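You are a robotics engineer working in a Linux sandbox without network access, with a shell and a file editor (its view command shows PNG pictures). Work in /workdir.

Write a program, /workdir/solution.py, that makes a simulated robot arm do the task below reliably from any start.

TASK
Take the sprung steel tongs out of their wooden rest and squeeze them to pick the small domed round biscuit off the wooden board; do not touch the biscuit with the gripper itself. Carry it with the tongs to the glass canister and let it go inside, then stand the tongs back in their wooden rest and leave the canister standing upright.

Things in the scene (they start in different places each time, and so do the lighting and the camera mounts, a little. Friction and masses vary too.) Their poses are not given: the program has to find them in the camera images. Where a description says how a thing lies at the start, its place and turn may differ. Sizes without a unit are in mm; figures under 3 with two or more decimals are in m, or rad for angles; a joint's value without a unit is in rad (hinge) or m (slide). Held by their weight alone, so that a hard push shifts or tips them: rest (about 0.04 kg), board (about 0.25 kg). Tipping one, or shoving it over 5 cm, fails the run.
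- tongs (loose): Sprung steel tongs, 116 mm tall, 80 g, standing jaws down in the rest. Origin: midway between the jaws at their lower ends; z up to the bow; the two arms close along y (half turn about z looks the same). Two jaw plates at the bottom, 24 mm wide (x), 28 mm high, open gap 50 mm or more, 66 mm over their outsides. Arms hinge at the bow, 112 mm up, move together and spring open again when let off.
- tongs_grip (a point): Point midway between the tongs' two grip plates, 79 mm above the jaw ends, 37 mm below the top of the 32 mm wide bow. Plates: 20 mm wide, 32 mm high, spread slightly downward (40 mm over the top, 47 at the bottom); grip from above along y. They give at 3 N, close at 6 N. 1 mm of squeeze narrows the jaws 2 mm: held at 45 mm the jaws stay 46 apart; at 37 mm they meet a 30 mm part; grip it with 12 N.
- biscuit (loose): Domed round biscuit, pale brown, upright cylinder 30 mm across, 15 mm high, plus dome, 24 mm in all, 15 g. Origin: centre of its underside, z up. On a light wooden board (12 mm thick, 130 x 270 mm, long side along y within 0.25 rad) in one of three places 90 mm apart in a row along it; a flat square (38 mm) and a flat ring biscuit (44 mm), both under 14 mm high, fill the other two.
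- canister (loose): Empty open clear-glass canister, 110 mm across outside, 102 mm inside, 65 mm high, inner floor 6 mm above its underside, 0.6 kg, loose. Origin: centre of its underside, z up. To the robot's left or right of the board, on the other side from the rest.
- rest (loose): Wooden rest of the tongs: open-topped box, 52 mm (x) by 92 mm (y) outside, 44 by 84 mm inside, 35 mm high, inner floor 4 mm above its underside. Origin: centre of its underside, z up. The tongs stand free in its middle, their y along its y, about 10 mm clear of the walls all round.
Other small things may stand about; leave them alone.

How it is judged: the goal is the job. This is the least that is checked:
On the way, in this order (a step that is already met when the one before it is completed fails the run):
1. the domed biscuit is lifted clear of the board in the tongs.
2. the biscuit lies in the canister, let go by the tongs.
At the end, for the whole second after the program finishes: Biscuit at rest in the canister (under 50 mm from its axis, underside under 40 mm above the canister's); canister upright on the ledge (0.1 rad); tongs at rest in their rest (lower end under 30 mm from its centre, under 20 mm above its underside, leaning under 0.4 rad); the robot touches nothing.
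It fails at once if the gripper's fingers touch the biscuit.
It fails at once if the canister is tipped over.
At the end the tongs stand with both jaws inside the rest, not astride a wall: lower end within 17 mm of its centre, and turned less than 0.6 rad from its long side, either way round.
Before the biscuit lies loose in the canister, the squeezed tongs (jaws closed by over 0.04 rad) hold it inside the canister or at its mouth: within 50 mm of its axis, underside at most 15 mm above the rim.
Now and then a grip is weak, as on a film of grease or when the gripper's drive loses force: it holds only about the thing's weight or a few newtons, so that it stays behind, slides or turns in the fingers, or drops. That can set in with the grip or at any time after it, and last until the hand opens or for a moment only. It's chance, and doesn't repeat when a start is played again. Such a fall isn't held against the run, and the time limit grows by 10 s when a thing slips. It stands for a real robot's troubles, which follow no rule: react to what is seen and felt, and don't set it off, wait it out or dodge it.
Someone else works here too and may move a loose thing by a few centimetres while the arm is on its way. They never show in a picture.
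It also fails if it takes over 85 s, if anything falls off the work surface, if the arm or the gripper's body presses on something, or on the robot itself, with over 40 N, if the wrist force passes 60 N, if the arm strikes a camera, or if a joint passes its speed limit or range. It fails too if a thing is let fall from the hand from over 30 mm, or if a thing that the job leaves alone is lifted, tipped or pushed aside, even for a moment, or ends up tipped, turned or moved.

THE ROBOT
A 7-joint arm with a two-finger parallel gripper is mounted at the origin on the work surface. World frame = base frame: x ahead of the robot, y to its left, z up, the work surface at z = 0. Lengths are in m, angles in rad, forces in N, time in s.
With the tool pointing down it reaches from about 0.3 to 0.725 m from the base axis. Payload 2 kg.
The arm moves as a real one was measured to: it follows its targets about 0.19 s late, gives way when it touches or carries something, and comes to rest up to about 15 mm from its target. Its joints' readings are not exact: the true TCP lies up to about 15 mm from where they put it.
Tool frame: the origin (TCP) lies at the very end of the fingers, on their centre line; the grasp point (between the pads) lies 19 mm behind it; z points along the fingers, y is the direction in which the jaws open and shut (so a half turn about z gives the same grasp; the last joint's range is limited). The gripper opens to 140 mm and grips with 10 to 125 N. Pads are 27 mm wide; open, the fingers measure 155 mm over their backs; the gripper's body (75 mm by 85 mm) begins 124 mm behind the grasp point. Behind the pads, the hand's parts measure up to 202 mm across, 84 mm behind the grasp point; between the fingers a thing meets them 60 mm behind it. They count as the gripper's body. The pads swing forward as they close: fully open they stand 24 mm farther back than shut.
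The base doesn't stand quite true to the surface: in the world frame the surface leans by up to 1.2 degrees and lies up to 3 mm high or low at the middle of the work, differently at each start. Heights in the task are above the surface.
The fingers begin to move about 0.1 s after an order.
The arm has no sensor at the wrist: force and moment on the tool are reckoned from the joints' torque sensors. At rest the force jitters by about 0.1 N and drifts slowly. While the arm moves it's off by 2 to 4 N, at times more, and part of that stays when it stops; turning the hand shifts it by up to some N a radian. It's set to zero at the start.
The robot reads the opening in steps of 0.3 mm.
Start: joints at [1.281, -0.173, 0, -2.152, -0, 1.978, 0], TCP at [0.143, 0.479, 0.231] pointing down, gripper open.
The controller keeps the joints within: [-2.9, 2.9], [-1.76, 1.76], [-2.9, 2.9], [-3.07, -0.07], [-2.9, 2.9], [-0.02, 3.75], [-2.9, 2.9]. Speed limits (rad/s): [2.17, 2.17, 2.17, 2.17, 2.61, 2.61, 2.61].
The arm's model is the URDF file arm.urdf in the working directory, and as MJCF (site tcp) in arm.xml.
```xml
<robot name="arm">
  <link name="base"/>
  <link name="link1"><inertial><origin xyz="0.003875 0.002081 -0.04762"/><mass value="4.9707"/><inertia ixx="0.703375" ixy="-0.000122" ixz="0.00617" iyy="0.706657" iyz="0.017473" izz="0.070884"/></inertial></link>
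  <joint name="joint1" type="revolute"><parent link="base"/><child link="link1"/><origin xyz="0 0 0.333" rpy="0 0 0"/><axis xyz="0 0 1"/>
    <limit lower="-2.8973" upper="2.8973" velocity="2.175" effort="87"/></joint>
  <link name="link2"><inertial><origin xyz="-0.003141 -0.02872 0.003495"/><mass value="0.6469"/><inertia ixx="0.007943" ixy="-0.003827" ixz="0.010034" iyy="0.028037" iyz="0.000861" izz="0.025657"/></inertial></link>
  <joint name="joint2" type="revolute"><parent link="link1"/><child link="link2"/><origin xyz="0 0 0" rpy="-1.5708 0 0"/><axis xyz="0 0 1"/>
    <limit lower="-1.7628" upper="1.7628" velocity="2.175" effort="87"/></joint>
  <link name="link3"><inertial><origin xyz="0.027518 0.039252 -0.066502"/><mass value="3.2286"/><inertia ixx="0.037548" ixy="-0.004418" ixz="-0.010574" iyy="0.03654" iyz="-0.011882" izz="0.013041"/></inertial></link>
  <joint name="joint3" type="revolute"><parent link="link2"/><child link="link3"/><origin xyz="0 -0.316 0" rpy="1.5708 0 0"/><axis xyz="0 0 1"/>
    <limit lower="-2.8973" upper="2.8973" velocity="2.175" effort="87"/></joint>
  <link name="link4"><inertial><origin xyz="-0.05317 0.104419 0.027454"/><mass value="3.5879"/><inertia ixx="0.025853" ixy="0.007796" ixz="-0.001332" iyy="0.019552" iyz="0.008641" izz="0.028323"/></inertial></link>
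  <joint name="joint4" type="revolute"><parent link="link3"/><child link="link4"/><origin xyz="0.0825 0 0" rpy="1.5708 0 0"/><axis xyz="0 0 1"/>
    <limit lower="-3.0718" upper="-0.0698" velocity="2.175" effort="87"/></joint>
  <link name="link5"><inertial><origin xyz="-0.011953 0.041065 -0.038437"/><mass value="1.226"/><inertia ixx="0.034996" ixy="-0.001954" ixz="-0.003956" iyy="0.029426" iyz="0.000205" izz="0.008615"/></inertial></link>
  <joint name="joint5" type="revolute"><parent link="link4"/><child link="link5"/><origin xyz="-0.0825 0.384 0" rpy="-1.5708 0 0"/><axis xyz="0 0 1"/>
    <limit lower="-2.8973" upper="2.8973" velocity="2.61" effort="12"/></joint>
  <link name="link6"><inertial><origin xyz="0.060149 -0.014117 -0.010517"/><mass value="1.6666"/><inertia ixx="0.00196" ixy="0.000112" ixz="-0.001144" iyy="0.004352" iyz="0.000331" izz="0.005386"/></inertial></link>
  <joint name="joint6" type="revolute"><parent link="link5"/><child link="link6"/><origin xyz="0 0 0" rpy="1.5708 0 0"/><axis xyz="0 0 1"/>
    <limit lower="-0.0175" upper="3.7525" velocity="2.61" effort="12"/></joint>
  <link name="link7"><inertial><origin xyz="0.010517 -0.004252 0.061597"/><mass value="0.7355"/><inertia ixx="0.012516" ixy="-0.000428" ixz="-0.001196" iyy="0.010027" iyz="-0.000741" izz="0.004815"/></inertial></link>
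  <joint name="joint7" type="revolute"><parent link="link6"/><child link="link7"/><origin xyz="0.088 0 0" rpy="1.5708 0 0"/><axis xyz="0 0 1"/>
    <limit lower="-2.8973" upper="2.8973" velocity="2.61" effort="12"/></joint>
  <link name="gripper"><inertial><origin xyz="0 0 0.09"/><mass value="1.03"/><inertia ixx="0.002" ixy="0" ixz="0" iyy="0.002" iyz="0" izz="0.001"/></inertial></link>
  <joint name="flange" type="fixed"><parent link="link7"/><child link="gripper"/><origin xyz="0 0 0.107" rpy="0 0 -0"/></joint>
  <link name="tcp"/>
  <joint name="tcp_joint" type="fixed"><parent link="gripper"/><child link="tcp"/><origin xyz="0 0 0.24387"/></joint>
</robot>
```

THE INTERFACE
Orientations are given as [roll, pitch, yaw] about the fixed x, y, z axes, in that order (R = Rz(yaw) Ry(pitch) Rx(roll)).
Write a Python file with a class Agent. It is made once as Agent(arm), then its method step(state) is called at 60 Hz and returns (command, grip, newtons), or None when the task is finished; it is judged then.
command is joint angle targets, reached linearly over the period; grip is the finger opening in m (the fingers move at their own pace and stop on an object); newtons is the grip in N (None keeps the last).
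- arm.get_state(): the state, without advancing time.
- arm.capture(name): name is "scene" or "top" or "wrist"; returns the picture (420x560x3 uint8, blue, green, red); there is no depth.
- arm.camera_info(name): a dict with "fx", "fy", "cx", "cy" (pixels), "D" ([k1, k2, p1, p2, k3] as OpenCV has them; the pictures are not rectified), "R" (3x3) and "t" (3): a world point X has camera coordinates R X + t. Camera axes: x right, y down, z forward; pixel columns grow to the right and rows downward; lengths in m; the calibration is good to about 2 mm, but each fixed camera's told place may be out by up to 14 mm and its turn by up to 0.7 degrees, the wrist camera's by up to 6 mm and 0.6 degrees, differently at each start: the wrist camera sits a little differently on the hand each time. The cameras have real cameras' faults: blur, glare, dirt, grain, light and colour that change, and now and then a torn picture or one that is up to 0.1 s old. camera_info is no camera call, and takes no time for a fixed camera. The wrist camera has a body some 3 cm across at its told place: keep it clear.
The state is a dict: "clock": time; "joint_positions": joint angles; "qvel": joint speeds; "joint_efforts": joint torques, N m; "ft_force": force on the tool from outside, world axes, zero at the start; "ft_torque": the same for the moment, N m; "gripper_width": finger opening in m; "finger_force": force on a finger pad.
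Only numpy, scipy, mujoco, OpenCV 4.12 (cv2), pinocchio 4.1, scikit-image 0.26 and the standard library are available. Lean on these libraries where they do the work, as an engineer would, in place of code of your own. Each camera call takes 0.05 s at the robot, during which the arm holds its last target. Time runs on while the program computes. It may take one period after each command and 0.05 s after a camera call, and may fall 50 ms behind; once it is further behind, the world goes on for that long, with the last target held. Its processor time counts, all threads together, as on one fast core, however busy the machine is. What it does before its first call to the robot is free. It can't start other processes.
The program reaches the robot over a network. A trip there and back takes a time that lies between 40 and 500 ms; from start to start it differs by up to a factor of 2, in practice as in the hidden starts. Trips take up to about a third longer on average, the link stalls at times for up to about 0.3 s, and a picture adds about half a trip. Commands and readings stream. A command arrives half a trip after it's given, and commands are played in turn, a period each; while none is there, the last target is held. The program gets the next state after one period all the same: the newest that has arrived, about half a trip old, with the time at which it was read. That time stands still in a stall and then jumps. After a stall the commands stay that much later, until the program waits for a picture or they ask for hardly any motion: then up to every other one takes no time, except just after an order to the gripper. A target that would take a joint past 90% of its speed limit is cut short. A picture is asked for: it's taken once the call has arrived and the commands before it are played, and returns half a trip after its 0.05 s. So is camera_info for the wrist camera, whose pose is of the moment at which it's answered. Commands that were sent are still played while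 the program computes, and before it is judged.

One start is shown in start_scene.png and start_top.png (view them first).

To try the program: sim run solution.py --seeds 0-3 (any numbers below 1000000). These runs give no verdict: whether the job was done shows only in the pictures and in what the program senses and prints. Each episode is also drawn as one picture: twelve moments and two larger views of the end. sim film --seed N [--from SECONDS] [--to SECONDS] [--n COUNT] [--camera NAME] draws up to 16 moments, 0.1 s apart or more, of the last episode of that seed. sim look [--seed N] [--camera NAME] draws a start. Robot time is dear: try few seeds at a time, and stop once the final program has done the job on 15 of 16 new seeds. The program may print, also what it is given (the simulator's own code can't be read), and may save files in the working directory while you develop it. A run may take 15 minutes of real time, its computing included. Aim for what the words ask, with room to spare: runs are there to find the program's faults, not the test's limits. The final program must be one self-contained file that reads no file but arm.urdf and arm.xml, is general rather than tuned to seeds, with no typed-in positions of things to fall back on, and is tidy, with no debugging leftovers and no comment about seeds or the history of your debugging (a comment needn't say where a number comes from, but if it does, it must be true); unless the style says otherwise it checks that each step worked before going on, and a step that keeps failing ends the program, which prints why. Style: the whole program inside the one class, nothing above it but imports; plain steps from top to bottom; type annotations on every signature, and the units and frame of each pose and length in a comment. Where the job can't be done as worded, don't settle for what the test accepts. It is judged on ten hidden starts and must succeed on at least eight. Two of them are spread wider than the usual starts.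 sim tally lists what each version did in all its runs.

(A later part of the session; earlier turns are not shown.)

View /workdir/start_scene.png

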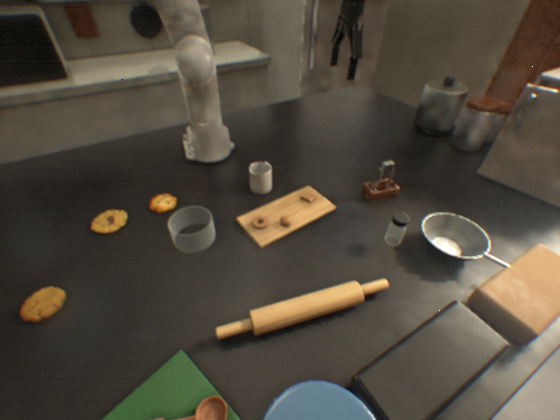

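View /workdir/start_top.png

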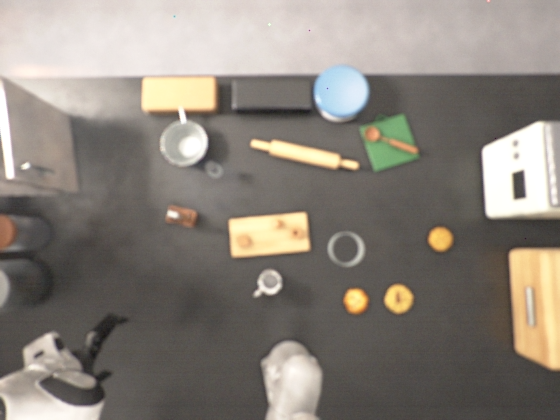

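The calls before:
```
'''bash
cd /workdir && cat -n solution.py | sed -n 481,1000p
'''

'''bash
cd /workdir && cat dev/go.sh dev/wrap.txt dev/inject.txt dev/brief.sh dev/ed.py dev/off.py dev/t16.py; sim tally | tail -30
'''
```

```text
   481	        before = self.rest
   482	        pose, score = self.find_rest(view, 0.06, 0.5, depth)
   483	        if score > 0.58:
   484	            self.rest = pose
   485	        return float(np.linalg.norm((self.rest - before)[:2]))
   486	
   487	    def find_canister(self, view: View, span: float) -> tuple[np.ndarray, float]:
   488	        rim, floor = self.circle(0.055, 0.065), self.circle(0.051, self.CANISTER_FLOOR)  # m, canister frame
   489	        pose, score = self.search(view, [rim, floor], self.canister, span, 0, 0.0015)
   490	        return self.refine(view, rim, pose, self.GREY, [0.005, 0.005, 0.004] + [self.FIXED] * 3, (5, 3, 2)), score
   491	
   492	    def find_standing_tongs(self, view: View, span: float) -> tuple[np.ndarray, float]:
   493	        """Finds upright tongs within span (m) of their last place by the bow, which is bluer than wood or counter."""
   494	        bow = self.rectangle(0.0075, 0.0155, self.TONGS_HEIGHT)  # m, tongs frame
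   495	        pose, _ = self.search(view, [bow], self.tongs, span, 0.4 if span < 0.06 else 1.55, 0.0015, self.BLUE)
   496	        pose[2] = self.floor(pose[:2])
   497	        pose, score = self.search(view, [bow], pose, 0.008, 0.12, 0.001, self.BLUE)
   498	        pose[3] = (pose[3] + np.pi / 2) % np.pi - np.pi / 2
   499	        # A bow just over the rest's middle is no chance match, and the rim gives a finer pose than it does.
   500	        middle = self.beside(self.rest, z=self.REST_FLOOR)
   501	        if np.linalg.norm((pose - middle)[:2]) < 0.005 and abs(np.sin(pose[3] - middle[3])) < 0.15:
   502	            return middle, score + 0.25
   503	        return pose, score
   504	
   505	    def find_lying_tongs(self, view: View, near: np.ndarray, span: float, swing: float) -> tuple[np.ndarray, float]:
   506	        """Finds tongs on their side. The pose's origin is on the floor under the grip point, its x towards the bow."""
   507	        bars = [((-79, 30.3), (-51, 27.5)), ((-50, 29), (-16, 19)), ((-16, 21.5), (16, 18)), ((16, 17), (33, 12)),
   508	                ((35, 12), (35, 0))]  # mm, xy in that frame: centre lines of one arm's 4 mm bars, seen 20 mm up
   509	        edges = []
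   510	        for bar, mirror, side in product(np.array(bars) / 1000, (1, -1), (1, -1)):
   511	            first, last = np.c_[bar * [1, mirror], [0.02, 0.02]]
   512	            outward = side * np.cross([0, 0, 1], last - first) / np.linalg.norm(last - first)
   513	            edges.append((first + 0.002 * outward, last + 0.002 * outward, outward))
   514	        outline = self.segments(edges, 0.003)
   515	        pose, _ = self.search(view, [outline], near, span, swing, 0.0025, self.BLUE)
   516	        pose[2] = self.floor(pose[:2])
   517	        return self.search(view, [outline], pose, 0.008, 0.06, 0.001, self.BLUE)
   518	
   519	    def find_bow(self, view: View, x: float, span: float, slide: float) -> tuple[np.ndarray, float]:
   520	        """Finds the held tongs' bow within span (m) of x (m); the pose is in the hand frame."""
   521	        sides = self.segments([((s * 0.007, -0.011, 0), (s * 0.007, 0.011, 0), (s, 0, 0)) for s in (1, -1)], 0.001)
   522	        near = self.upright(np.array([x, 0]), self.TONGS_HEIGHT - self.GRASP - slide, 0)
   523	        return self.search(view | {"projection": self.hand_projection}, [sides], near, span, 0, 0.0005, self.BLUE)
   524	
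   525	    def measure_slide(self, view: View) -> bool:
   526	        """Updates how far the tongs have slid down the fingers; true if they have."""
   527	        slides = np.arange(0, 0.05, 0.003)  # m
   528	        scores = np.array([self.find_bow(view, self.bow, 0.0007, slide)[1] for slide in slides])
   529	        if scores.max() > max(0.4, scores[:3].max() + 0.25):
   530	            self.slide = float(slides[scores.argmax()])
   531	        return self.slide > 0
   532	
   533	    def find_biscuits(self, views: list[View]) -> None:
   534	        """Tells the dome from the ring and the square by the trio of places that suits the three shapes best."""
   535	        centre, half, cell = self.board[:3] + [0, 0, 0.024], (0.15, 0.15), 0.001  # m, a map at the biscuits' height
   536	        xy = self.grid(centre, half, cell)
   537	        mask = self.on_board(xy, 0.005)
   538	        ring, hole, square = self.circle(0.022), self.circle(0.008), self.rectangle(0.019, 0.019, 0)
   539	        scores = np.zeros((3, *mask.shape))
   540	        for view in views:
   541	            image = self.flatten(view, centre, half, cell)
   542	            edges = self.edge_field(image, mask)
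   543	            tan, red = self.slope_field(image, self.TAN, mask), self.slope_field(image, self.RED, mask)
   544	            holes = self.match(edges, hole, cell)
   545	            squares = [self.match(edges, square, cell, yaw) + self.match(tan, square, cell, yaw, signed=True)
   546	                       for yaw in np.arange(0, 1.5, 0.17)]
   547	            scores[0] += 2 * self.dome_score(image, mask)
   548	            scores[1] += (self.match(edges, ring, cell) + self.match(tan, ring, cell, signed=True)
   549	                          + holes - self.match(red, hole, cell, signed=True)) / 4
   550	            scores[2] += (np.max(squares, axis=0) - np.abs(holes)) / 2
   551	        choices = [self.peaks(score * self.on_board(xy, 0.010), xy, 4, 0.03) for score in scores]
   552	        trios = [trio for trio in product(*choices) if pdist([spot for spot, _ in trio]).min() > 0.035]
   553	        (dome, score), *others = trios[np.argmax([sum(score for _, score in trio) for trio in trios])]
   554	        if score < 0.5:
   555	            raise RuntimeError("the domed biscuit isn't seen on the board")
   556	        self.biscuit = self.upright(dome, self.board_top(dome), self.board[3])
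   557	        self.others = np.array([spot for spot, _ in others])  # m, xy of the ring and the square
   558	
   559	    def find_biscuit(self, view: View, span: float) -> tuple[np.ndarray, float]:
   560	        """Finds the domed biscuit within span (m) of its last place; off the board too, if it may have left it."""
   561	        centre, half, cell = self.biscuit[:3] + [0, 0, 0.012], (span + 0.025,) * 2, 0.001  # m
   562	        xy, image = self.grid(centre, half, cell), self.flatten(view, centre, half, cell)
   563	        distance = np.linalg.norm(xy - centre[:2], axis=2)  # m
   564	        score = np.zeros(distance.shape)
   565	        if (wood := self.on_board(xy, 0.005)).any():
   566	            score += self.dome_score(image, wood) * self.on_board(xy, 0.0) + 0.05 * (distance < 0.005)
   567	        if (self.biscuit_astray or not self.on_board(centre[:2], 0.0)) and (bare := ~self.on_board(xy, -0.004)).any():
   568	            disc = self.match(self.slope_field(image, self.WARM, bare), self.circle(0.015), cell, signed=True)
   569	            disc = 0.4 * disc * (np.linalg.norm(xy - self.rest[:2], axis=2) > 0.045)
   570	            score = np.where(bare, disc, score)
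   571	        apart = np.linalg.norm(xy[:, :, None] - self.others, axis=3).min(axis=2) > 0.03  # m
   572	        spot, score = self.peaks(score * (distance < span) * apart, xy, 1, 0)[0]
   573	        return self.upright(spot, self.floor(spot), self.biscuit[3]), score
   574	
   575	    def dome_score(self, image: np.ndarray, mask: np.ndarray) -> np.ndarray:
   576	        """Rates each cell of a 1 mm map: a whole brown disc of 30 mm, with a gloss inside and shade close round it."""
   577	        score = self.match(self.edge_field(image, mask), self.circle(0.015), 0.001)
   578	        for cue, radius, sign in ((self.TAN, 0.015, 1), (self.BROWN, 0.015, 1), (self.TAN, 0.007, -1),
   579	                                  (self.RED, 0.018, -1), (self.WARM, 0.022, -1)):  # radius in m
   580	            score += sign * self.match(self.slope_field(image, cue, mask), self.circle(radius), 0.001, signed=True)
   581	        return score / 6
   582	
   583	    def free_yaw(self) -> float:
   584	        """The yaw that keeps the open jaws clear of other things; a quarter turn on after each missed squeeze."""
   585	        liked = self.board[3] - np.copysign(np.pi / 2, self.board[3]) * (self.misses % 2)
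   586	        yaws = liked + np.linspace(-1.4, 1.4, 15)
   587	        yaws = yaws[np.abs(yaws) < 1.9]
   588	        jaws = np.array([[x, y, 0] for x in (-0.012, 0, 0.012) for y in (-0.033, 0.033)])  # m, tongs frame
   589	        obstacles = self.obstacles(not self.on_board(self.biscuit[:2], 0.0))
   590	        room = np.array([cdist(self.place(jaws, np.r_[self.biscuit[:3], yaw, 0, 0])[:, :2], obstacles).min()
   591	                         for yaw in yaws])  # m
   592	        return float(yaws[np.argmax(room.clip(None, 0.012) - 0.001 * np.abs(yaws - liked))])
   593	
   594	    def obstacles(self, board_too: bool = True) -> np.ndarray:
   595	        """Points (m, xy) on the outlines of the things that the tongs must keep clear of."""
   596	        things = [(self.circle(0.025), self.upright(spot, 0, 0)) for spot in self.others]
   597	        things += [(self.circle(0.055), self.canister), (self.rectangle(*self.REST), self.rest)]
   598	        things += [(self.rectangle(*self.BOARD), self.board)] * board_too
   599	        return np.vstack([self.place(outline[0], pose)[:, :2] for outline, pose in things])
   600	
   601	    def floor(self, xy: np.ndarray) -> float:
   602	        """The height (m) of whatever a thing at xy (m) stands on."""
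   603	        if self.in_rest(xy):
   604	            return self.rest[2] + self.REST_FLOOR
   605	        if np.linalg.norm(xy - self.canister[:2]) < 0.05:
   606	            return self.canister[2] + self.CANISTER_FLOOR
   607	        if self.on_board(xy, 0.0):
   608	            return self.board_top(xy)
   609	        known = np.array([self.board, self.rest, self.canister])
   610	        return float(np.average(known[:, 2], weights=np.linalg.norm(known[:, :2] - xy, axis=1) ** -2))
   611	
   612	    def board_top(self, xy: np.ndarray) -> float:
   613	        return self.board[2] + self.BOARD[2] - (xy - self.board[:2]) @ self.turn(self.board)[:2, 2]
   614	
   615	    def on_board(self, xy: np.ndarray, inset: float) -> np.ndarray:
   616	        local = (xy - self.board[:2]) @ self.turn(self.board)[:2, :2]  # m, board frame
   617	        return (np.abs(local) < np.array(self.BOARD[:2]) - inset).all(axis=-1)
   618	
   619	    def in_rest(self, xy: np.ndarray) -> bool:
   620	        return bool(np.linalg.norm(xy - self.rest[:2]) < self.REST[0])
   621	
   622	    # ---------------------------------------------------------------- pictures
   623	
   624	    def look(self, name: str = "wrist") -> View:
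   625	        """Takes a picture. For the wrist camera the arm must be standing still."""
   626	        maps, projection = self.cameras[name]
   627	        image = self.arm.capture(name).astype(np.float32)
   628	        image = cv2.remap(image, *maps, cv2.INTER_LINEAR, borderMode=cv2.BORDER_REPLICATE)
   629	        if name == "wrist":
   630	            return self.aim({"image": image, "readings": np.array(self.arm.get_state()["joint_positions"])})
   631	        return {"image": image, "projection": projection}
   632	
   633	    def aim(self, view: View) -> View:
   634	        """Gives a wrist view its projection by the present calibration."""
   635	        hand = self.forward(view["readings"] + self.offset)  # hand frame to world
   636	        return view | {"projection": self.hand_projection @ np.linalg.inv(hand)}
   637	
   638	    def search(self, view: View, outlines: list[Outline], near: np.ndarray, span: float, swing: float, cell: float,
   639	               cue: Cue | None = None) -> tuple[np.ndarray, float]:
   640	        """Tries level outlines at every cell (m) within span (m) and yaw within swing (rad) of a pose.
   641	
   642	        Returns the best pose and its score, up to 1. With a cue, the thing must have more of it than what is round it.
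   643	        """
   644	        half = (span + np.linalg.norm(outlines[0][0][:, :2], axis=1).max(),) * 2  # m
   645	        yaws = near[3] + np.linspace(-swing, swing, 2 * round(swing / 0.06) + 1)
   646	        scores = []
   647	        for outline in outlines:
   648	            image = self.flatten(view, near[:3] + [0, 0, outline[0][0, 2]], half, cell)
   649	            fields = [(self.edge_field(image), False)] + ([(self.slope_field(image, cue), True)] if cue else [])
   650	            scores += [[self.match(field, outline, cell, yaw, signed) for yaw in yaws] for field, signed in fields]
   651	        xy = self.grid(near, half, cell)
   652	        scores = np.where(np.linalg.norm(xy - near[:2], axis=2) < span, np.mean(scores, axis=0), -1)
   653	        turn, row, column = np.unravel_index(scores.argmax(), scores.shape)
   654	        return self.upright(xy[row, column], near[2], yaws[turn]), float(scores.max())
   655	
   656	    def refine(self, view: View, outline: Outline, guess: np.ndarray, cue: Cue, spread: list[float],
   657	               widths: tuple[int, ...]) -> np.ndarray:
   658	        """Fits a pose to the edges, within widths (pixels) of the outline, across which the cue falls outwards.
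   659	
   660	        spread (m and rad) says how far each of the guess's coordinates may be out.
   661	        """
   662	        points, along, outward = outline
   663	        image = cv2.GaussianBlur(view["image"], (0, 0), 0.7)
   664	        change = np.zeros(6)  # in units of spread
   665	
   666	        def misfit(trial: np.ndarray) -> np.ndarray:
   667	            miss = ((self.project(view, self.place(points, guess + trial * spread)) - found) * normal).sum(axis=1)
   668	            return np.r_[np.arctan(weight * miss * 3 / width) * width / 3, trial]
   669	
   670	        for width in widths:
   671	            pose = guess + change * spread
   672	            pixels, ahead, outside = (self.project(view, self.place(points + 0.001 * way, pose))
   673	                                      for way in (0, along, outward))
   674	            tangent = (ahead - pixels) / np.linalg.norm(ahead - pixels, axis=1, keepdims=True)
   675	            normal = tangent[:, ::-1] * [1, -1]
   676	            normal *= np.sign(((outside - pixels) * normal).sum(axis=1, keepdims=True))
   677	            steps = np.arange(-width - 1, width + 1.01, 0.25)  # pixels across the outline
   678	            lines = pixels[:, None] + steps[:, None] * normal[:, None]
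   679	            profiles = sum(cv2.remap(image, (lines + shift * tangent[:, None]).astype(np.float32), None,
   680	                                     cv2.INTER_LINEAR, borderMode=cv2.BORDER_REPLICATE) for shift in (-1.5, 0, 1.5))
   681	            sharp = np.linalg.norm(ndimage.gaussian_filter1d(profiles, 2, axis=1, order=1, mode="nearest"), axis=2)
   682	            fall = -ndimage.gaussian_filter1d(profiles @ cue, width + 1, axis=1, order=1, mode="nearest")
< truncated lines 203-210 >
   691	        """The picture as a map of the level plane through centre: rows along x, columns along y; all sizes in m."""
   692	        rows, columns = (round(length / cell) for length in half)
   693	        plane = [[0, cell, centre[0] - rows * cell], [cell, 0, centre[1] - columns * cell], [0, 0, centre[2]], [0, 0, 1]]
   694	        return cv2.warpPerspective(view["image"], view["projection"] @ plane, (2 * columns + 1, 2 * rows + 1),
   695	                                   flags=cv2.INTER_LINEAR | cv2.WARP_INVERSE_MAP, borderMode=cv2.BORDER_REPLICATE)
   696	
   697	    def grid(self, centre: np.ndarray, half: tuple[float, float], cell: float) -> np.ndarray:
   698	        """The xy (m) of each cell of such a map."""
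   699	        rows, columns = (round(length / cell) for length in half)
   700	        return np.moveaxis(np.mgrid[-rows:rows + 1, -columns:columns + 1], 0, -1) * cell + centre[:2]
   701	
   702	    def tint(self, image: np.ndarray, cue: Cue) -> np.ndarray:
   703	        return image @ np.array(cue, np.float32)
   704	
   705	    def edge_field(self, image: np.ndarray, mask: np.ndarray | bool = True) -> Field:
   706	        """Cosine and sine of twice the angle of a map's edge normals, faded where the edges are no more than grain."""
   707	        image = cv2.GaussianBlur(image, (0, 0), 1.0)
   708	        gx, gy = cv2.Sobel(image, -1, 0, 1), cv2.Sobel(image, -1, 1, 0)
   709	        xx, yy, xy = (self.tint(square, self.GREY) for square in (gx * gx, gy * gy, gx * gy))
   710	        scale = mask / (xx + yy + 3 * np.median((xx + yy)[mask]) + 1e-3)
   711	        return (xx - yy) * scale, 2 * xy * scale
   712	
   713	    def slope_field(self, image: np.ndarray, cue: Cue, mask: np.ndarray | bool = True) -> Field:
   714	        """The direction in which a cue falls across a map, faded likewise."""
   715	        channel = cv2.GaussianBlur(self.tint(image, cue), (0, 0), 1.2)
   716	        gx, gy = cv2.Sobel(channel, -1, 0, 1), cv2.Sobel(channel, -1, 1, 0)
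   717	        size = np.hypot(gx, gy)
   718	        scale = mask / np.hypot(size, 4 * np.median(size[mask]) + 1e-3)
   719	        return -gx * scale, -gy * scale
   720	
   721	    def match(self, field: Field, outline: Outline, cell: float, yaw: float = 0.0, signed: bool = False) -> np.ndarray:
   722	        """How well, -1 to 1, an outline agrees with an edge field (or, signed, a slope field) at each cell (m)."""
   723	        turn = Rotation.from_euler("z", yaw).as_matrix()[:2]
   724	        cells = np.round(outline[0] @ turn.T / cell).astype(int)
   725	        nx, ny = turn @ outline[2].T
   726	        size, score = np.abs(cells).max(), 0
   727	        for channel, weights in zip(field, (nx, ny) if signed else (nx * nx - ny * ny, 2 * nx * ny)):
   728	            kernel = np.zeros((2 * size + 1, 2 * size + 1), np.float32)
   729	            np.add.at(kernel, tuple((cells + size).T), weights / len(cells))
   730	            score += cv2.filter2D(channel, -1, kernel, borderType=cv2.BORDER_CONSTANT)
   731	        return score
   732	
   733	    def peaks(self, score: np.ndarray, xy: np.ndarray, count: int, apart: float) -> list[tuple[np.ndarray, float]]:
   734	        """The best places (m, xy) on a map, at least apart (m) from each other, with their scores."""
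   735	        found = []
   736	        for _ in range(count):
   737	            spot = xy[np.unravel_index(score.argmax(), score.shape)]
   738	            found.append((spot, float(score.max())))
   739	            score = np.where(np.linalg.norm(xy - spot, axis=2) < apart, 0, score)
   740	        return found
   741	
   742	    # ---------------------------------------------------------------- geometry
   743	
   744	    def segments(self, edges: list[tuple], spacing: float) -> Outline:
   745	        """An outline of straight edges, each given by its two ends (m) and its outward normal."""
   746	        rows = []
   747	        for first, last, outward in np.array(edges, float):
   748	            length = np.linalg.norm(last - first)
   749	            points = np.linspace(first, last, max(3, round(length / spacing)) + 2)[1:-1]
   750	            rows += [(point, (last - first) / length, outward) for point in points]
   751	        return tuple(np.array(rows).transpose(1, 0, 2))
   752	
   753	    def rectangle(self, x: float, y: float, z: float) -> Outline:
   754	        """A level rectangle with half sides x and y at height z (m, thing's frame)."""
   755	        sides = [((s * x, -y, z), (s * x, y, z), (s, 0, 0)) for s in (1, -1)]
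   756	        ends = [((-x, s * y, z), (x, s * y, z), (0, s, 0)) for s in (1, -1)]
   757	        return self.segments(sides + ends, (x + y) / 22)
   758	
   759	    def circle(self, radius: float, z: float = 0.0) -> Outline:
   760	        """A level circle at height z (m, thing's frame)."""
   761	        angles = np.linspace(0, 2 * np.pi, 90, endpoint=False)
   762	        outward = np.c_[np.cos(angles), np.sin(angles), 0 * angles]
   763	        return radius * outward + [0, 0, z], np.cross([0, 0, 1], outward), outward
   764	
   765	    def upright(self, xy: np.ndarray, z: float, yaw: float) -> np.ndarray:
   766	        return np.r_[xy, z, yaw, 0, 0]
   767	
   768	    def beside(self, pose: np.ndarray, x: float = 0.0, y: float = 0.0, z: float = 0.0) -> np.ndarray:
   769	        """The upright pose with the same yaw at (x, y, z) (m) in the frame of a pose."""
   770	        return np.r_[self.place(np.array([x, y, z]), np.r_[pose[:4], 0, 0]), pose[3], 0, 0]
   771	
   772	    def turn(self, pose: np.ndarray) -> np.ndarray:
   773	        return Rotation.from_euler("ZYX", pose[3:]).as_matrix()
   774	
   775	    def place(self, points: np.ndarray, pose: np.ndarray) -> np.ndarray:
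   776	        """Points (m) from the frame of a pose into the frame in which the pose is given."""
   777	        return points @ self.turn(pose).T + pose[:3]
   778	
   779	    def project(self, view: View, points: np.ndarray) -> np.ndarray:
   780	        pixels = points @ view["projection"][:, :3].T + view["projection"][:, 3]
   781	        return pixels[..., :2] / pixels[..., 2:]
   782	
   783	    # ---------------------------------------------------------------- the arm
   784	
   785	    def forward(self, joints: np.ndarray) -> np.ndarray:
   786	        """The 4x4 transform (m) from the hand frame to the world."""
   787	        self.data.qpos[:] = joints
   788	        mujoco.mj_kinematics(self.model, self.data)
   789	        tcp = self.data.site("tcp")
   790	        return np.vstack([np.c_[tcp.xmat.reshape(3, 3) * [1, -1, -1], tcp.xpos], [0, 0, 0, 1]])
   791	
   792	    def hand(self) -> np.ndarray:
   793	        """Where the TCP is now (m)."""
   794	        return self.forward(self.state["joint_positions"] + self.offset)[:3, 3]
   795	
   796	    def jacobian(self, joints: np.ndarray, z: float = 0.0) -> np.ndarray:
   797	        """The 6x7 Jacobian, in world axes, of the point at z (m) in the hand frame."""
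   798	        point = self.forward(joints)[:3] @ [0, 0, z, 1]
   799	        mujoco.mj_comPos(self.model, self.data)
   800	        jacobian = np.zeros((6, 7))
   801	        mujoco.mj_jac(self.model, self.data, jacobian[:3], jacobian[3:], point, self.model.body("gripper").id)
   802	        return jacobian
   803	
   804	    def inverse(self, pose: np.ndarray, near: np.ndarray) -> np.ndarray | None:
   805	        """Joint angles for a hand pose, close to near, with the elbow bent and upright; None if there are none."""
   806	        wanted = self.turn(pose)
   807	        softly = 0.003 * np.vstack([np.eye(7), 3 * np.eye(7)[2]])
   808	        low, high = self.model.jnt_range.T + [[0.12], [-0.12]]
   809	        high[3] = -0.6
   810	
   811	        def misfit(joints: np.ndarray) -> np.ndarray:
   812	            hand = self.forward(joints)
   813	            twist = Rotation.from_matrix(hand[:3, :3] @ wanted.T).as_rotvec()
   814	            return np.r_[hand[:3, 3] - pose[:3], twist, 0.003 * (joints - near), 0.009 * joints[2]]
   815	
   816	        def slopes(joints: np.ndarray) -> np.ndarray:
   817	            return np.vstack([self.jacobian(joints), softly])
   818	
   819	        fit = least_squares(misfit, near.clip(low, high), slopes, bounds=(low, high), xtol=1e-5, max_nfev=20)
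   820	        return fit.x if np.abs(fit.fun[:6]).max() < 0.001 and np.abs(fit.x - near).max() < 0.7 else None
   821	
   822	    def plan(self, first: np.ndarray, last: np.ndarray, joints: np.ndarray) -> np.ndarray | None:
   823	        """Joint angles at even steps along the straight line between two hand poses; None if it leaves the reach."""
   824	        count = 2 + round(np.linalg.norm((last - first) / [0.07, 0.07, 0.07, 0.3, 0.2, 0.2]))
   825	        path = [joints]
   826	        for pose in np.linspace(first, last, count + 1)[1:]:
   827	            if (joints := self.inverse(pose, joints)) is None:
   828	                return None
   829	            path.append(joints)
   830	        return np.array(path)
   831	
   832	    def follow(self, route: list[np.ndarray], joints: np.ndarray) -> np.ndarray | None:
   833	        """The joint angles at the end of a route of hand poses; None if it leaves the reach."""
   834	        for first, last in zip(route, route[1:]):
   835	            if (path := self.plan(first, last, joints)) is None:
   836	                return None
   837	            joints = path[-1]
   838	        return joints
   839	
   840	    def drive(self, target: np.ndarray) -> np.ndarray:
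   841	        """Adds to joint targets (rad) what the arm's soft controller needs to overcome friction and sag."""
   842	        self.heading = np.clip(self.heading + (target - self.target) / 0.002, -1, 1)
   843	        self.target = target
   844	        flange = self.jacobian(target, 0.244)
   845	        stiffness = np.diag([40, 30, 50, 25, 35, 25, 10]) + flange.T @ np.diag([750] * 3 + [15] * 3) @ flange  # N m/rad
   846	        torque = self.heading * [0.5, 0.85, 0.6, 0.85, 0.38, 0.45, 0.36] + 3.5 * flange[2]  # N m
   847	        self.push += 0.3 * (np.linalg.solve(stiffness, torque) - self.push)
   848	        return target + self.push
   849	
   850	    def move(self, pose: np.ndarray, speed: float = 0.35) -> Steps:
   851	        """Sends the hand to a pose along a straight line, at up to speed (m/s)."""
   852	        first = self.goal
   853	        path = self.plan(first, pose, self.joints)
   854	        if path is None:
   855	            raise RuntimeError(f"the hand can't reach {pose.round(2)}")
   856	        if np.linalg.norm((pose - first)[:2]) > 0.06:  # m; the trim only holds where it was found
   857	            self.trim = np.zeros(7)
   858	        travel = np.abs(np.diff(path, axis=0)).max() * (len(path) - 1)  # rad
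   859	        seconds = max(0.3, 1.5 * np.linalg.norm((pose - first)[:3]) / speed, 1.5 * travel / 1.4)
   860	        spline = CubicSpline(np.linspace(0, 1, len(path)), path)
   861	        for time in np.linspace(0, 1, round(seconds * 60) + 1)[1:]:
   862	            share = time * time * (3 - 2 * time)
   863	            self.goal, self.joints = first + share * (pose - first), spline(share)
   864	            yield
   865	
   866	    def halt(self) -> Steps:
   867	        """Waits until the commands are played and the arm stands still."""
   868	        self.arm.camera_info("wrist")  # answered only after the commands before it
   869	        recent = deque(maxlen=8)
   870	        for _ in range(90):
   871	            yield
   872	            if not recent or self.state["clock"] > recent[-1]["clock"]:
   873	                recent.append(self.state)
   874	            if len(recent) == 8 and np.abs(recent[0]["joint_positions"] - recent[-1]["joint_positions"]).max() < 0.001:
   875	                return
   876	
   877	    def settle(self, tolerance: float = 0.0025) -> Steps:
   878	        """Halts, and trims the targets to bring the TCP within tolerance (m) of its goal."""
   879	        yield from self.halt()
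   880	        for _ in range(2):
   881	            if np.linalg.norm(self.hand() - self.goal[:3]) < tolerance:
   882	                return
   883	            self.trim = np.clip(self.trim + self.joints - self.offset - self.state["joint_positions"], -0.04, 0.04)
   884	            yield
   885	            yield from self.halt()
   886	
   887	    def hover(self, pose: np.ndarray) -> Steps:
   888	        """Halts at a hand pose to look from, drawn in towards the base if the arm's length calls for it."""
   889	        reach = 0.088 + np.sqrt(0.705 ** 2 - (pose[2] + 0.018) ** 2)  # m from the base axis, at that height
   890	        yield from self.move(np.r_[pose[:2] * min(1.0, reach / np.linalg.norm(pose[:2])), pose[2:]])
   891	        yield from self.halt()
   892	
   893	    def rise(self) -> Steps:
   894	        """Lifts the hand straight up to the height of travel."""
   895	        height = self.board[2] + self.TRAVEL + self.slide  # m
   896	        if self.goal[2] < height - 0.005:
   897	            yield from self.move(np.r_[self.goal[:2], height, self.goal[3:]], 0.15)
   898	
   899	    def lower(self, pose: np.ndarray, speed: float = 0.07) -> Steps:
   900	        """Sends the hand down to a pose at up to speed (m/s). Returns False, easing off, if it meets something."""
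   901	        limit = self.state["ft_force"][2] + 7  # N
   902	        for _ in chain(self.move(pose, speed), self.halt()):
   903	            yield
   904	            if self.state["ft_force"][2] > limit:
   905	                yield from self.move(np.r_[self.goal[:2], self.hand()[2], self.goal[3:]])
   906	                yield from self.halt()
   907	                return False
   908	        return True
   909	
   910	    def grip(self, opening: float, newtons: float = 12.0) -> Steps:
   911	        """Sends the fingers gently to an opening (m) and waits for them. The grip isn't watched meanwhile."""
   912	        self.watch, self.newtons = None, newtons
   913	        first = self.state["gripper_width"]  # m
   914	        for self.opening in np.linspace(first, opening, 2 + round(abs(opening - first) / 0.1 * 60)):
   915	            yield
   916	        self.arm.camera_info("wrist")  # answered only after the commands before it
   917	        until = self.arm.get_state()["clock"] + 0.35  # s
   918	        while self.state["clock"] < until:
   919	            yield
   920	
   921	    def gripping(self, narrowest: float, widest: float) -> bool:
   922	        """Whether the fingers press on something at an opening between two bounds (m)."""
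   923	        return narrowest < self.state["gripper_width"] < widest and self.state["finger_force"] > 0.3
   924	
   925	    def firm(self) -> bool:
   926	        """Whether the fingers squeeze the tongs' plates with their full force."""
   927	        return self.gripping(self.PLATES, 0.042) and self.state["finger_force"] > 8
```

```text
#!/bin/bash
# go.sh seeds [mode]
cd /workdir; f=dev/run$2.py; cat solution.py dev/wrap.txt > $f; [ -n "$2" ] && { echo "MODE='$2'"; cat dev/inject.txt; } >> $f
sim run $f --seeds $1 > dev/last$2.txt; cat dev/last$2.txt >> dev/all.txt; echo "## $2"; grep -v -e drawn -e printed: -e KEY dev/last$2.txt
awk '/^seed/{s=$2} /KEY/{sub(":","",s); print s,$2}' dev/last$2.txt | while read s k; do mv dev/d/r_$k.pkl dev/d/n${s}_$k.pkl; mv dev/d/r_$k.txt dev/d/n${s}_$k.txt; ln -sf n${s}_$k.pkl dev/d/L$s.pkl; ln -sf n${s}_$k.txt dev/d/L$s.txt; done


import pickle as _pk, time as _tm, sys as _sys
_Base = Agent
class _Arm:
    def __init__(s, arm, ag): s.a = arm; s.ag = ag
    def get_state(s): return s.a.get_state()
    def camera_info(s, n):
        c = s.a.camera_info(n); s.ag.infos.setdefault(n, c); return c
    def capture(s, n):
        im = s.a.capture(n); ag = s.ag; f = _sys._getframe(2); names = []
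        while f and f.f_code.co_name not in ('run', 'step'): names.append(f.f_code.co_name); f = f.f_back
        keep = {k: np.copy(v) for k, v in vars(ag).items() if isinstance(v, (np.ndarray, float))}
        ag.pics.append((f"{len(ag.pics)}:" + '<'.join(names), n, im, s.a.get_state(), ag.infos.get(n), keep))
        return im
class Agent(_Base):
    def __init__(s, arm):
        s.pics = []; s.log = []; s.infos = {}; s.notes = []
        np.set_printoptions(precision=1, suppress=True, linewidth=200)
        super().__init__(_Arm(arm, s)); s.key = _tm.time_ns() // 1000 % 100000000000; print('KEY', s.key); s.saved = 0
    def dump(s):
        _pk.dump(dict(log=s.log, pics=s.pics, notes=s.notes, infos=s.infos), open(f'dev/d/r_{s.key}.pkl', 'wb'))
        open(f'dev/d/r_{s.key}.txt', 'w').write('\n'.join(s.notes) + '\n')
    def note(s, *a): s.notes.append(f"{s.state['clock']:5.1f} p{len(s.pics)-1} " + ' '.join(str(x) for x in a))
    def step(s, st):
        try: out = super().step(st)
        except Exception: s.dump(); raise
        if out is None or len(s.pics) >= s.saved + 4: s.saved = len(s.pics); s.dump()
        if out is not None: s.log.append((st, s.joints - s.offset, s.trim.copy(), s.opening, s.goal.copy(), s.offset.copy()))
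        return out
    def settle(s, *a, **k):
        t = s.state['clock']; r = yield from super().settle(*a, **k)
        s.note('settle', round(s.state['clock'] - t, 1), 's', (s.forward(s.state['joint_positions'] + s.offset)[:3, 3] - s.goal[:3]) * 1e3, 'F', s.state['ft_force']); return r
    def lower(s, *a, **k):
        f0 = s.state['ft_force'][2]; n = len(s.log); r = yield from super().lower(*a, **k)
        s.note('lower', r, 'dFz', round(max(l[0]['ft_force'][2] for l in s.log[n:]) - f0, 1), (s.hand() - a[0][:3]) * 1e3); return r
    def grip(s, *a, **k):
        r = yield from super().grip(*a, **k)
        s.note('grip', a, round(s.state['gripper_width'] * 1e3, 1), round(s.state['finger_force'], 1), 'F', s.state['ft_force']); return r
def _spy(name):
    def f(s, *a, **k):
        r = getattr(_Base, name)(s, *a, **k)
        fmt = lambda x: x * 1e3 if isinstance(x, np.ndarray) else round(x, 2) if isinstance(x, float) else x
        s.note(name, *(map(fmt, r) if isinstance(r, tuple) else [fmt(r)])); return r
    setattr(Agent, name, f)
for _n in dir(_Base):
    if _n.startswith(('find_', 'measure_')) and _n != 'find_bow' or _n in ('plan_stand_up',): _spy(_n)

def _spot(s):
    end = s.board[1] + np.sign(s.rest[1] - s.board[1]) * .135
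    return np.r_[(s.rest[0] + s.board[0]) / 2 - .07, (s.rest[1] + end) / 2, s.board[2], 0.3, 0, 0]
_step = Agent.step
def _istep(s, st):
    out = _step(s, st)
    if out is not None and getattr(s, 'force', None) and st['clock'] < s.force[1]: out = (out[0], s.force[0], out[2])
    return out
Agent.step = _istep
def _once(name, f):
    orig = getattr(Agent, name)
    def g(s, *a, **k):
        if not getattr(s, '_did' + name, False) and (r := f(s)) is not None:
            setattr(s, '_did' + name, True); s.note('INJECT', name); yield from r
        return (yield from orig(s, *a, **k))
    setattr(Agent, name, g)
def _let(s, w, T=.8):
    s.force = (w, s.state['clock'] + T)
    for _ in range(90): yield
def _topple(s, yaw, pitch):
    p = _spot(s); p[3] = yaw
    yield from s.move(s.beside(p, z=.17)); yield from s.move(s.beside(p, z=.072) + [0, 0, 0, 0, pitch, 0], .2); yield from s.halt()
    yield from _let(s, .1, 1.5)
def _biscuit_table(s):
    p = _spot(s)
    yield from s.move(s.beside(p, z=.17)); yield from s.move(s.beside(p, z=.083) + [0, 0, 0, 0, .35, 0], .2); yield from s.halt()
    yield from _let(s, .045, .5)
def _nop(s):
    yield
def _stay(s):
    s.force = (.07, s.state['clock'] + 1.0); yield
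if MODE == 'stay': _once('rise', lambda s: _stay(s) if s.holding else None)
if MODE == 'topple': _once('pick_biscuit', lambda s: _topple(s, .3, .45))
if MODE == 'topple2': _once('deliver_biscuit', lambda s: _topple(s, 1.1, -.45))
if MODE == 'standing': _once('return_tongs', lambda s: _topple(s, .5, 0))
if MODE == 'table': _once('deliver_biscuit', _biscuit_table)
if MODE == 'slide':
    _lower = Agent.lower
    def _l(s, pose, *a):
        if not hasattr(s, '_hi'): s._hi = 1; pose = pose + [0, 0, .02, 0, 0, 0]
        return (yield from _lower(s, pose, *a))
    Agent.lower = _l
    def _ref(s): s.bow = -.001; yield
    _once('pick_biscuit', _ref)
for s in $@; do echo == $s; grep -v -e search -e refine -e find_board -e find_fingers dev/d/L$s.txt | tr -s ' ' | sed 's/ -\?0\. -\?0\. \?\]/]/' | cut -c1-110; done
s=open('solution.py').read()
def rep(a,b):
    global s
    assert s.count(a)==1,(a,s.count(a)); s=s.replace(a,b)
def fn(name,new):
    global s
    i=s.index(f"    def {name}("); j=s.find("\n    def ",i+5); j=len(s) if j<0 else j+1
    s=s[:i]+(new.strip('\n')+'\n\n' if new else '')+s[j:]
def save(): open('solution.py','w').write(s.rstrip('\n')+'\n')
import sys,pickle,glob,numpy as np,time,cv2; sys.path.insert(0,'.')
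from solution import Agent
np.set_printoptions(precision=1,suppress=True,linewidth=200)
class Arm:
    def __init__(s,D): s.D=D; s.i=0
    def camera_info(s,n): return s.D['infos'][n]
    def capture(s,n): return s.D['pics'][s.i][2]
    def get_state(s): return s.D['pics'][s.i][3]
def load(f):
    D=pickle.load(open(f,'rb')); a=Agent(Arm(D)); a.state=D['log'][0][0]; a.start(); return a,D['pics']
def at(a,i):
    a.arm.i=i; p=a.arm.D['pics'][i]; a.state=p[3]
    for k,v in p[5].items(): setattr(a,k,v.copy() if v.ndim else float(v))
    return a.look(p[1])
def crop(a,v,pts,size=300,sc=2.5,txt='',c=None):
    uv=a.project(v,pts); c=uv.mean(0) if c is None else np.array(c); o=c-size/sc/2
    im=cv2.warpAffine(v['image'],np.array([[sc,0,-o[0]*sc],[0,sc,-o[1]*sc]]),(size,size),flags=cv2.INTER_CUBIC).clip(0,255).astype('u1')
    for h in uv: cv2.circle(im,tuple(np.round((h-o)*sc).astype(int)),1,(0,255,0),-1)
    cv2.putText(im,txt,(3,14),0,.45,(255,255,0)); return im
def sheet(ims,n):
    ims=ims+[ims[0]*0]*(-len(ims)%n); cv2.imwrite('dev/m.png',np.vstack([np.hstack(ims[i:i+n]) for i in range(0,len(ims),n)]))
import sys; sys.path.insert(0,'dev')
from off import *
def old(a):
    c=a.arm.D['infos']['wrist']; K=np.array([[c['fx'],0,c['cx']],[0,c['fy'],c['cy']],[0,0,1]]); a.hand_projection=K@a.mount[:3]@np.diag([1,-1,-1,1.])
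f2=lambda x:f'{x:.2f}'.replace('0.','.')
for cue in ((1,0,-.4),(1,0,-.6),(1,0,-.8)):
  print(cue); Agent.BLUE=cue; nom=[];oth=[];st=[]
  for s in (11,23,2,3,4,5,6,7,8,9,10):
    a,P=load(sorted(glob.glob(f'dev/d/s{s}_*.pkl'))[0])
    for i in (7,9,13,14,19):
      v=at(a,i); old(a)
      if i==7: a.bow=a.find_bow(v,0,.006,0)[0][0]; continue
      sc=np.array([a.find_bow(v,a.bow,.0007,d)[1] for d in np.arange(0,.05,.003)]); nom.append(sc[:3].max()); oth.append(sc[3:].max())
    for i in (4,5,21):
      v=at(a,i); old(a); v=a.aim(v); a.rest=a.find_rest(v,.06,1.3,.004)[0]; st.append(a.search(v,[a.rectangle(.0075,.0155,.12)],a.rest,.01,.06,.001,cue)[1])
  nom,oth=np.array(nom),np.array(oth); print(' nominal',*map(f2,np.sort(nom)[:6]),'diff',*map(f2,np.sort(oth-nom)[-5:]),'standing',*map(f2,np.sort(st)[:6]))
  a,P=load('dev/d/L17.pkl')
  for i in (6,7):
    v=at(a,i); print('  ',*[f2(a.find_bow(v,-.001,.0007,d)[1]) for d in np.arange(0,.05,.003)])
  for i in (8,9,10): v=at(a,i); p,q=a.find_standing_tongs(v,.12); print('  ',p[:4]*1e3,f2(q),f2(a.find_lying_tongs(v,a.tongs,.15,np.pi)[1]))
  for s,I in ((2,(5,7)),(14,(7,8,9))):
    a,P=load(f'dev/d/L{s}.pkl')
    for i in I: v=at(a,i); p,q=a.find_standing_tongs(v,.12); print('  ',s,i,p[:4]*1e3,f2(q),f2(a.find_lying_tongs(v,a.tongs,.15,np.pi)[1]))
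versions 1-2: 6 runs
version 3, dev/p2.py: 9 runs, on seeds 5-6,9,13-14,18-19,22,27; peak wrist force 0 N, highest fall 0 mm, largest shift of a thing to be left alone 0 mm
version 4, dev/p3.py: 2 runs, on seeds 23,26; peak wrist force 3 N, highest fall 0 mm, largest shift of a thing to be left alone 0 mm
version 5, dev/run.py: 1 runs, on seeds 26; peak wrist force 14 N, highest fall 2 mm, largest shift of a thing to be left alone 0 mm
version 6, dev/run.py: 3 runs, on seeds 1,11,23; peak wrist force 5 N, highest fall 1 mm, largest shift of a thing to be left alone 0 mm
version 7, dev/run.py: 4 runs, on seeds 1-4; peak wrist force 4 N, highest fall 2 mm, largest shift of a thing to be left alone 0 mm
version 8, dev/run.py: 6 runs, on seeds 5-10; peak wrist force 4 N, highest fall 2 mm, largest shift of a thing to be left alone 0 mm
version 9, dev/run.py: 2 runs, on seeds 7,12; peak wrist force 4 N, highest fall 37 mm, largest shift of a thing to be left alone 0 mm
version 10, dev/run.py: 2 runs, on seeds 2,13; peak wrist force 5 N, highest fall 1 mm, largest shift of a thing to be left alone 0 mm
version 11, dev/runslide.py: 1 runs, on seeds 17; peak wrist force 3 N, highest fall 48 mm, largest shift of a thing to be left alone 0 mm
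version 12, dev/runstay.py: 1 runs, on seeds 2; peak wrist force 4 N, highest fall 1 mm, largest shift of a thing to be left alone 0 mm
version 13, dev/runtable.py: 1 runs, on seeds 15; peak wrist force 4 N, highest fall 4 mm, largest shift of a thing to be left alone 0 mm
version 14, dev/runtopple.py: 1 runs, on seeds 14; peak wrist force 5 N, highest fall 5 mm, largest shift of a thing to be left alone 0 mm
The program as it stands hasn't run.
```

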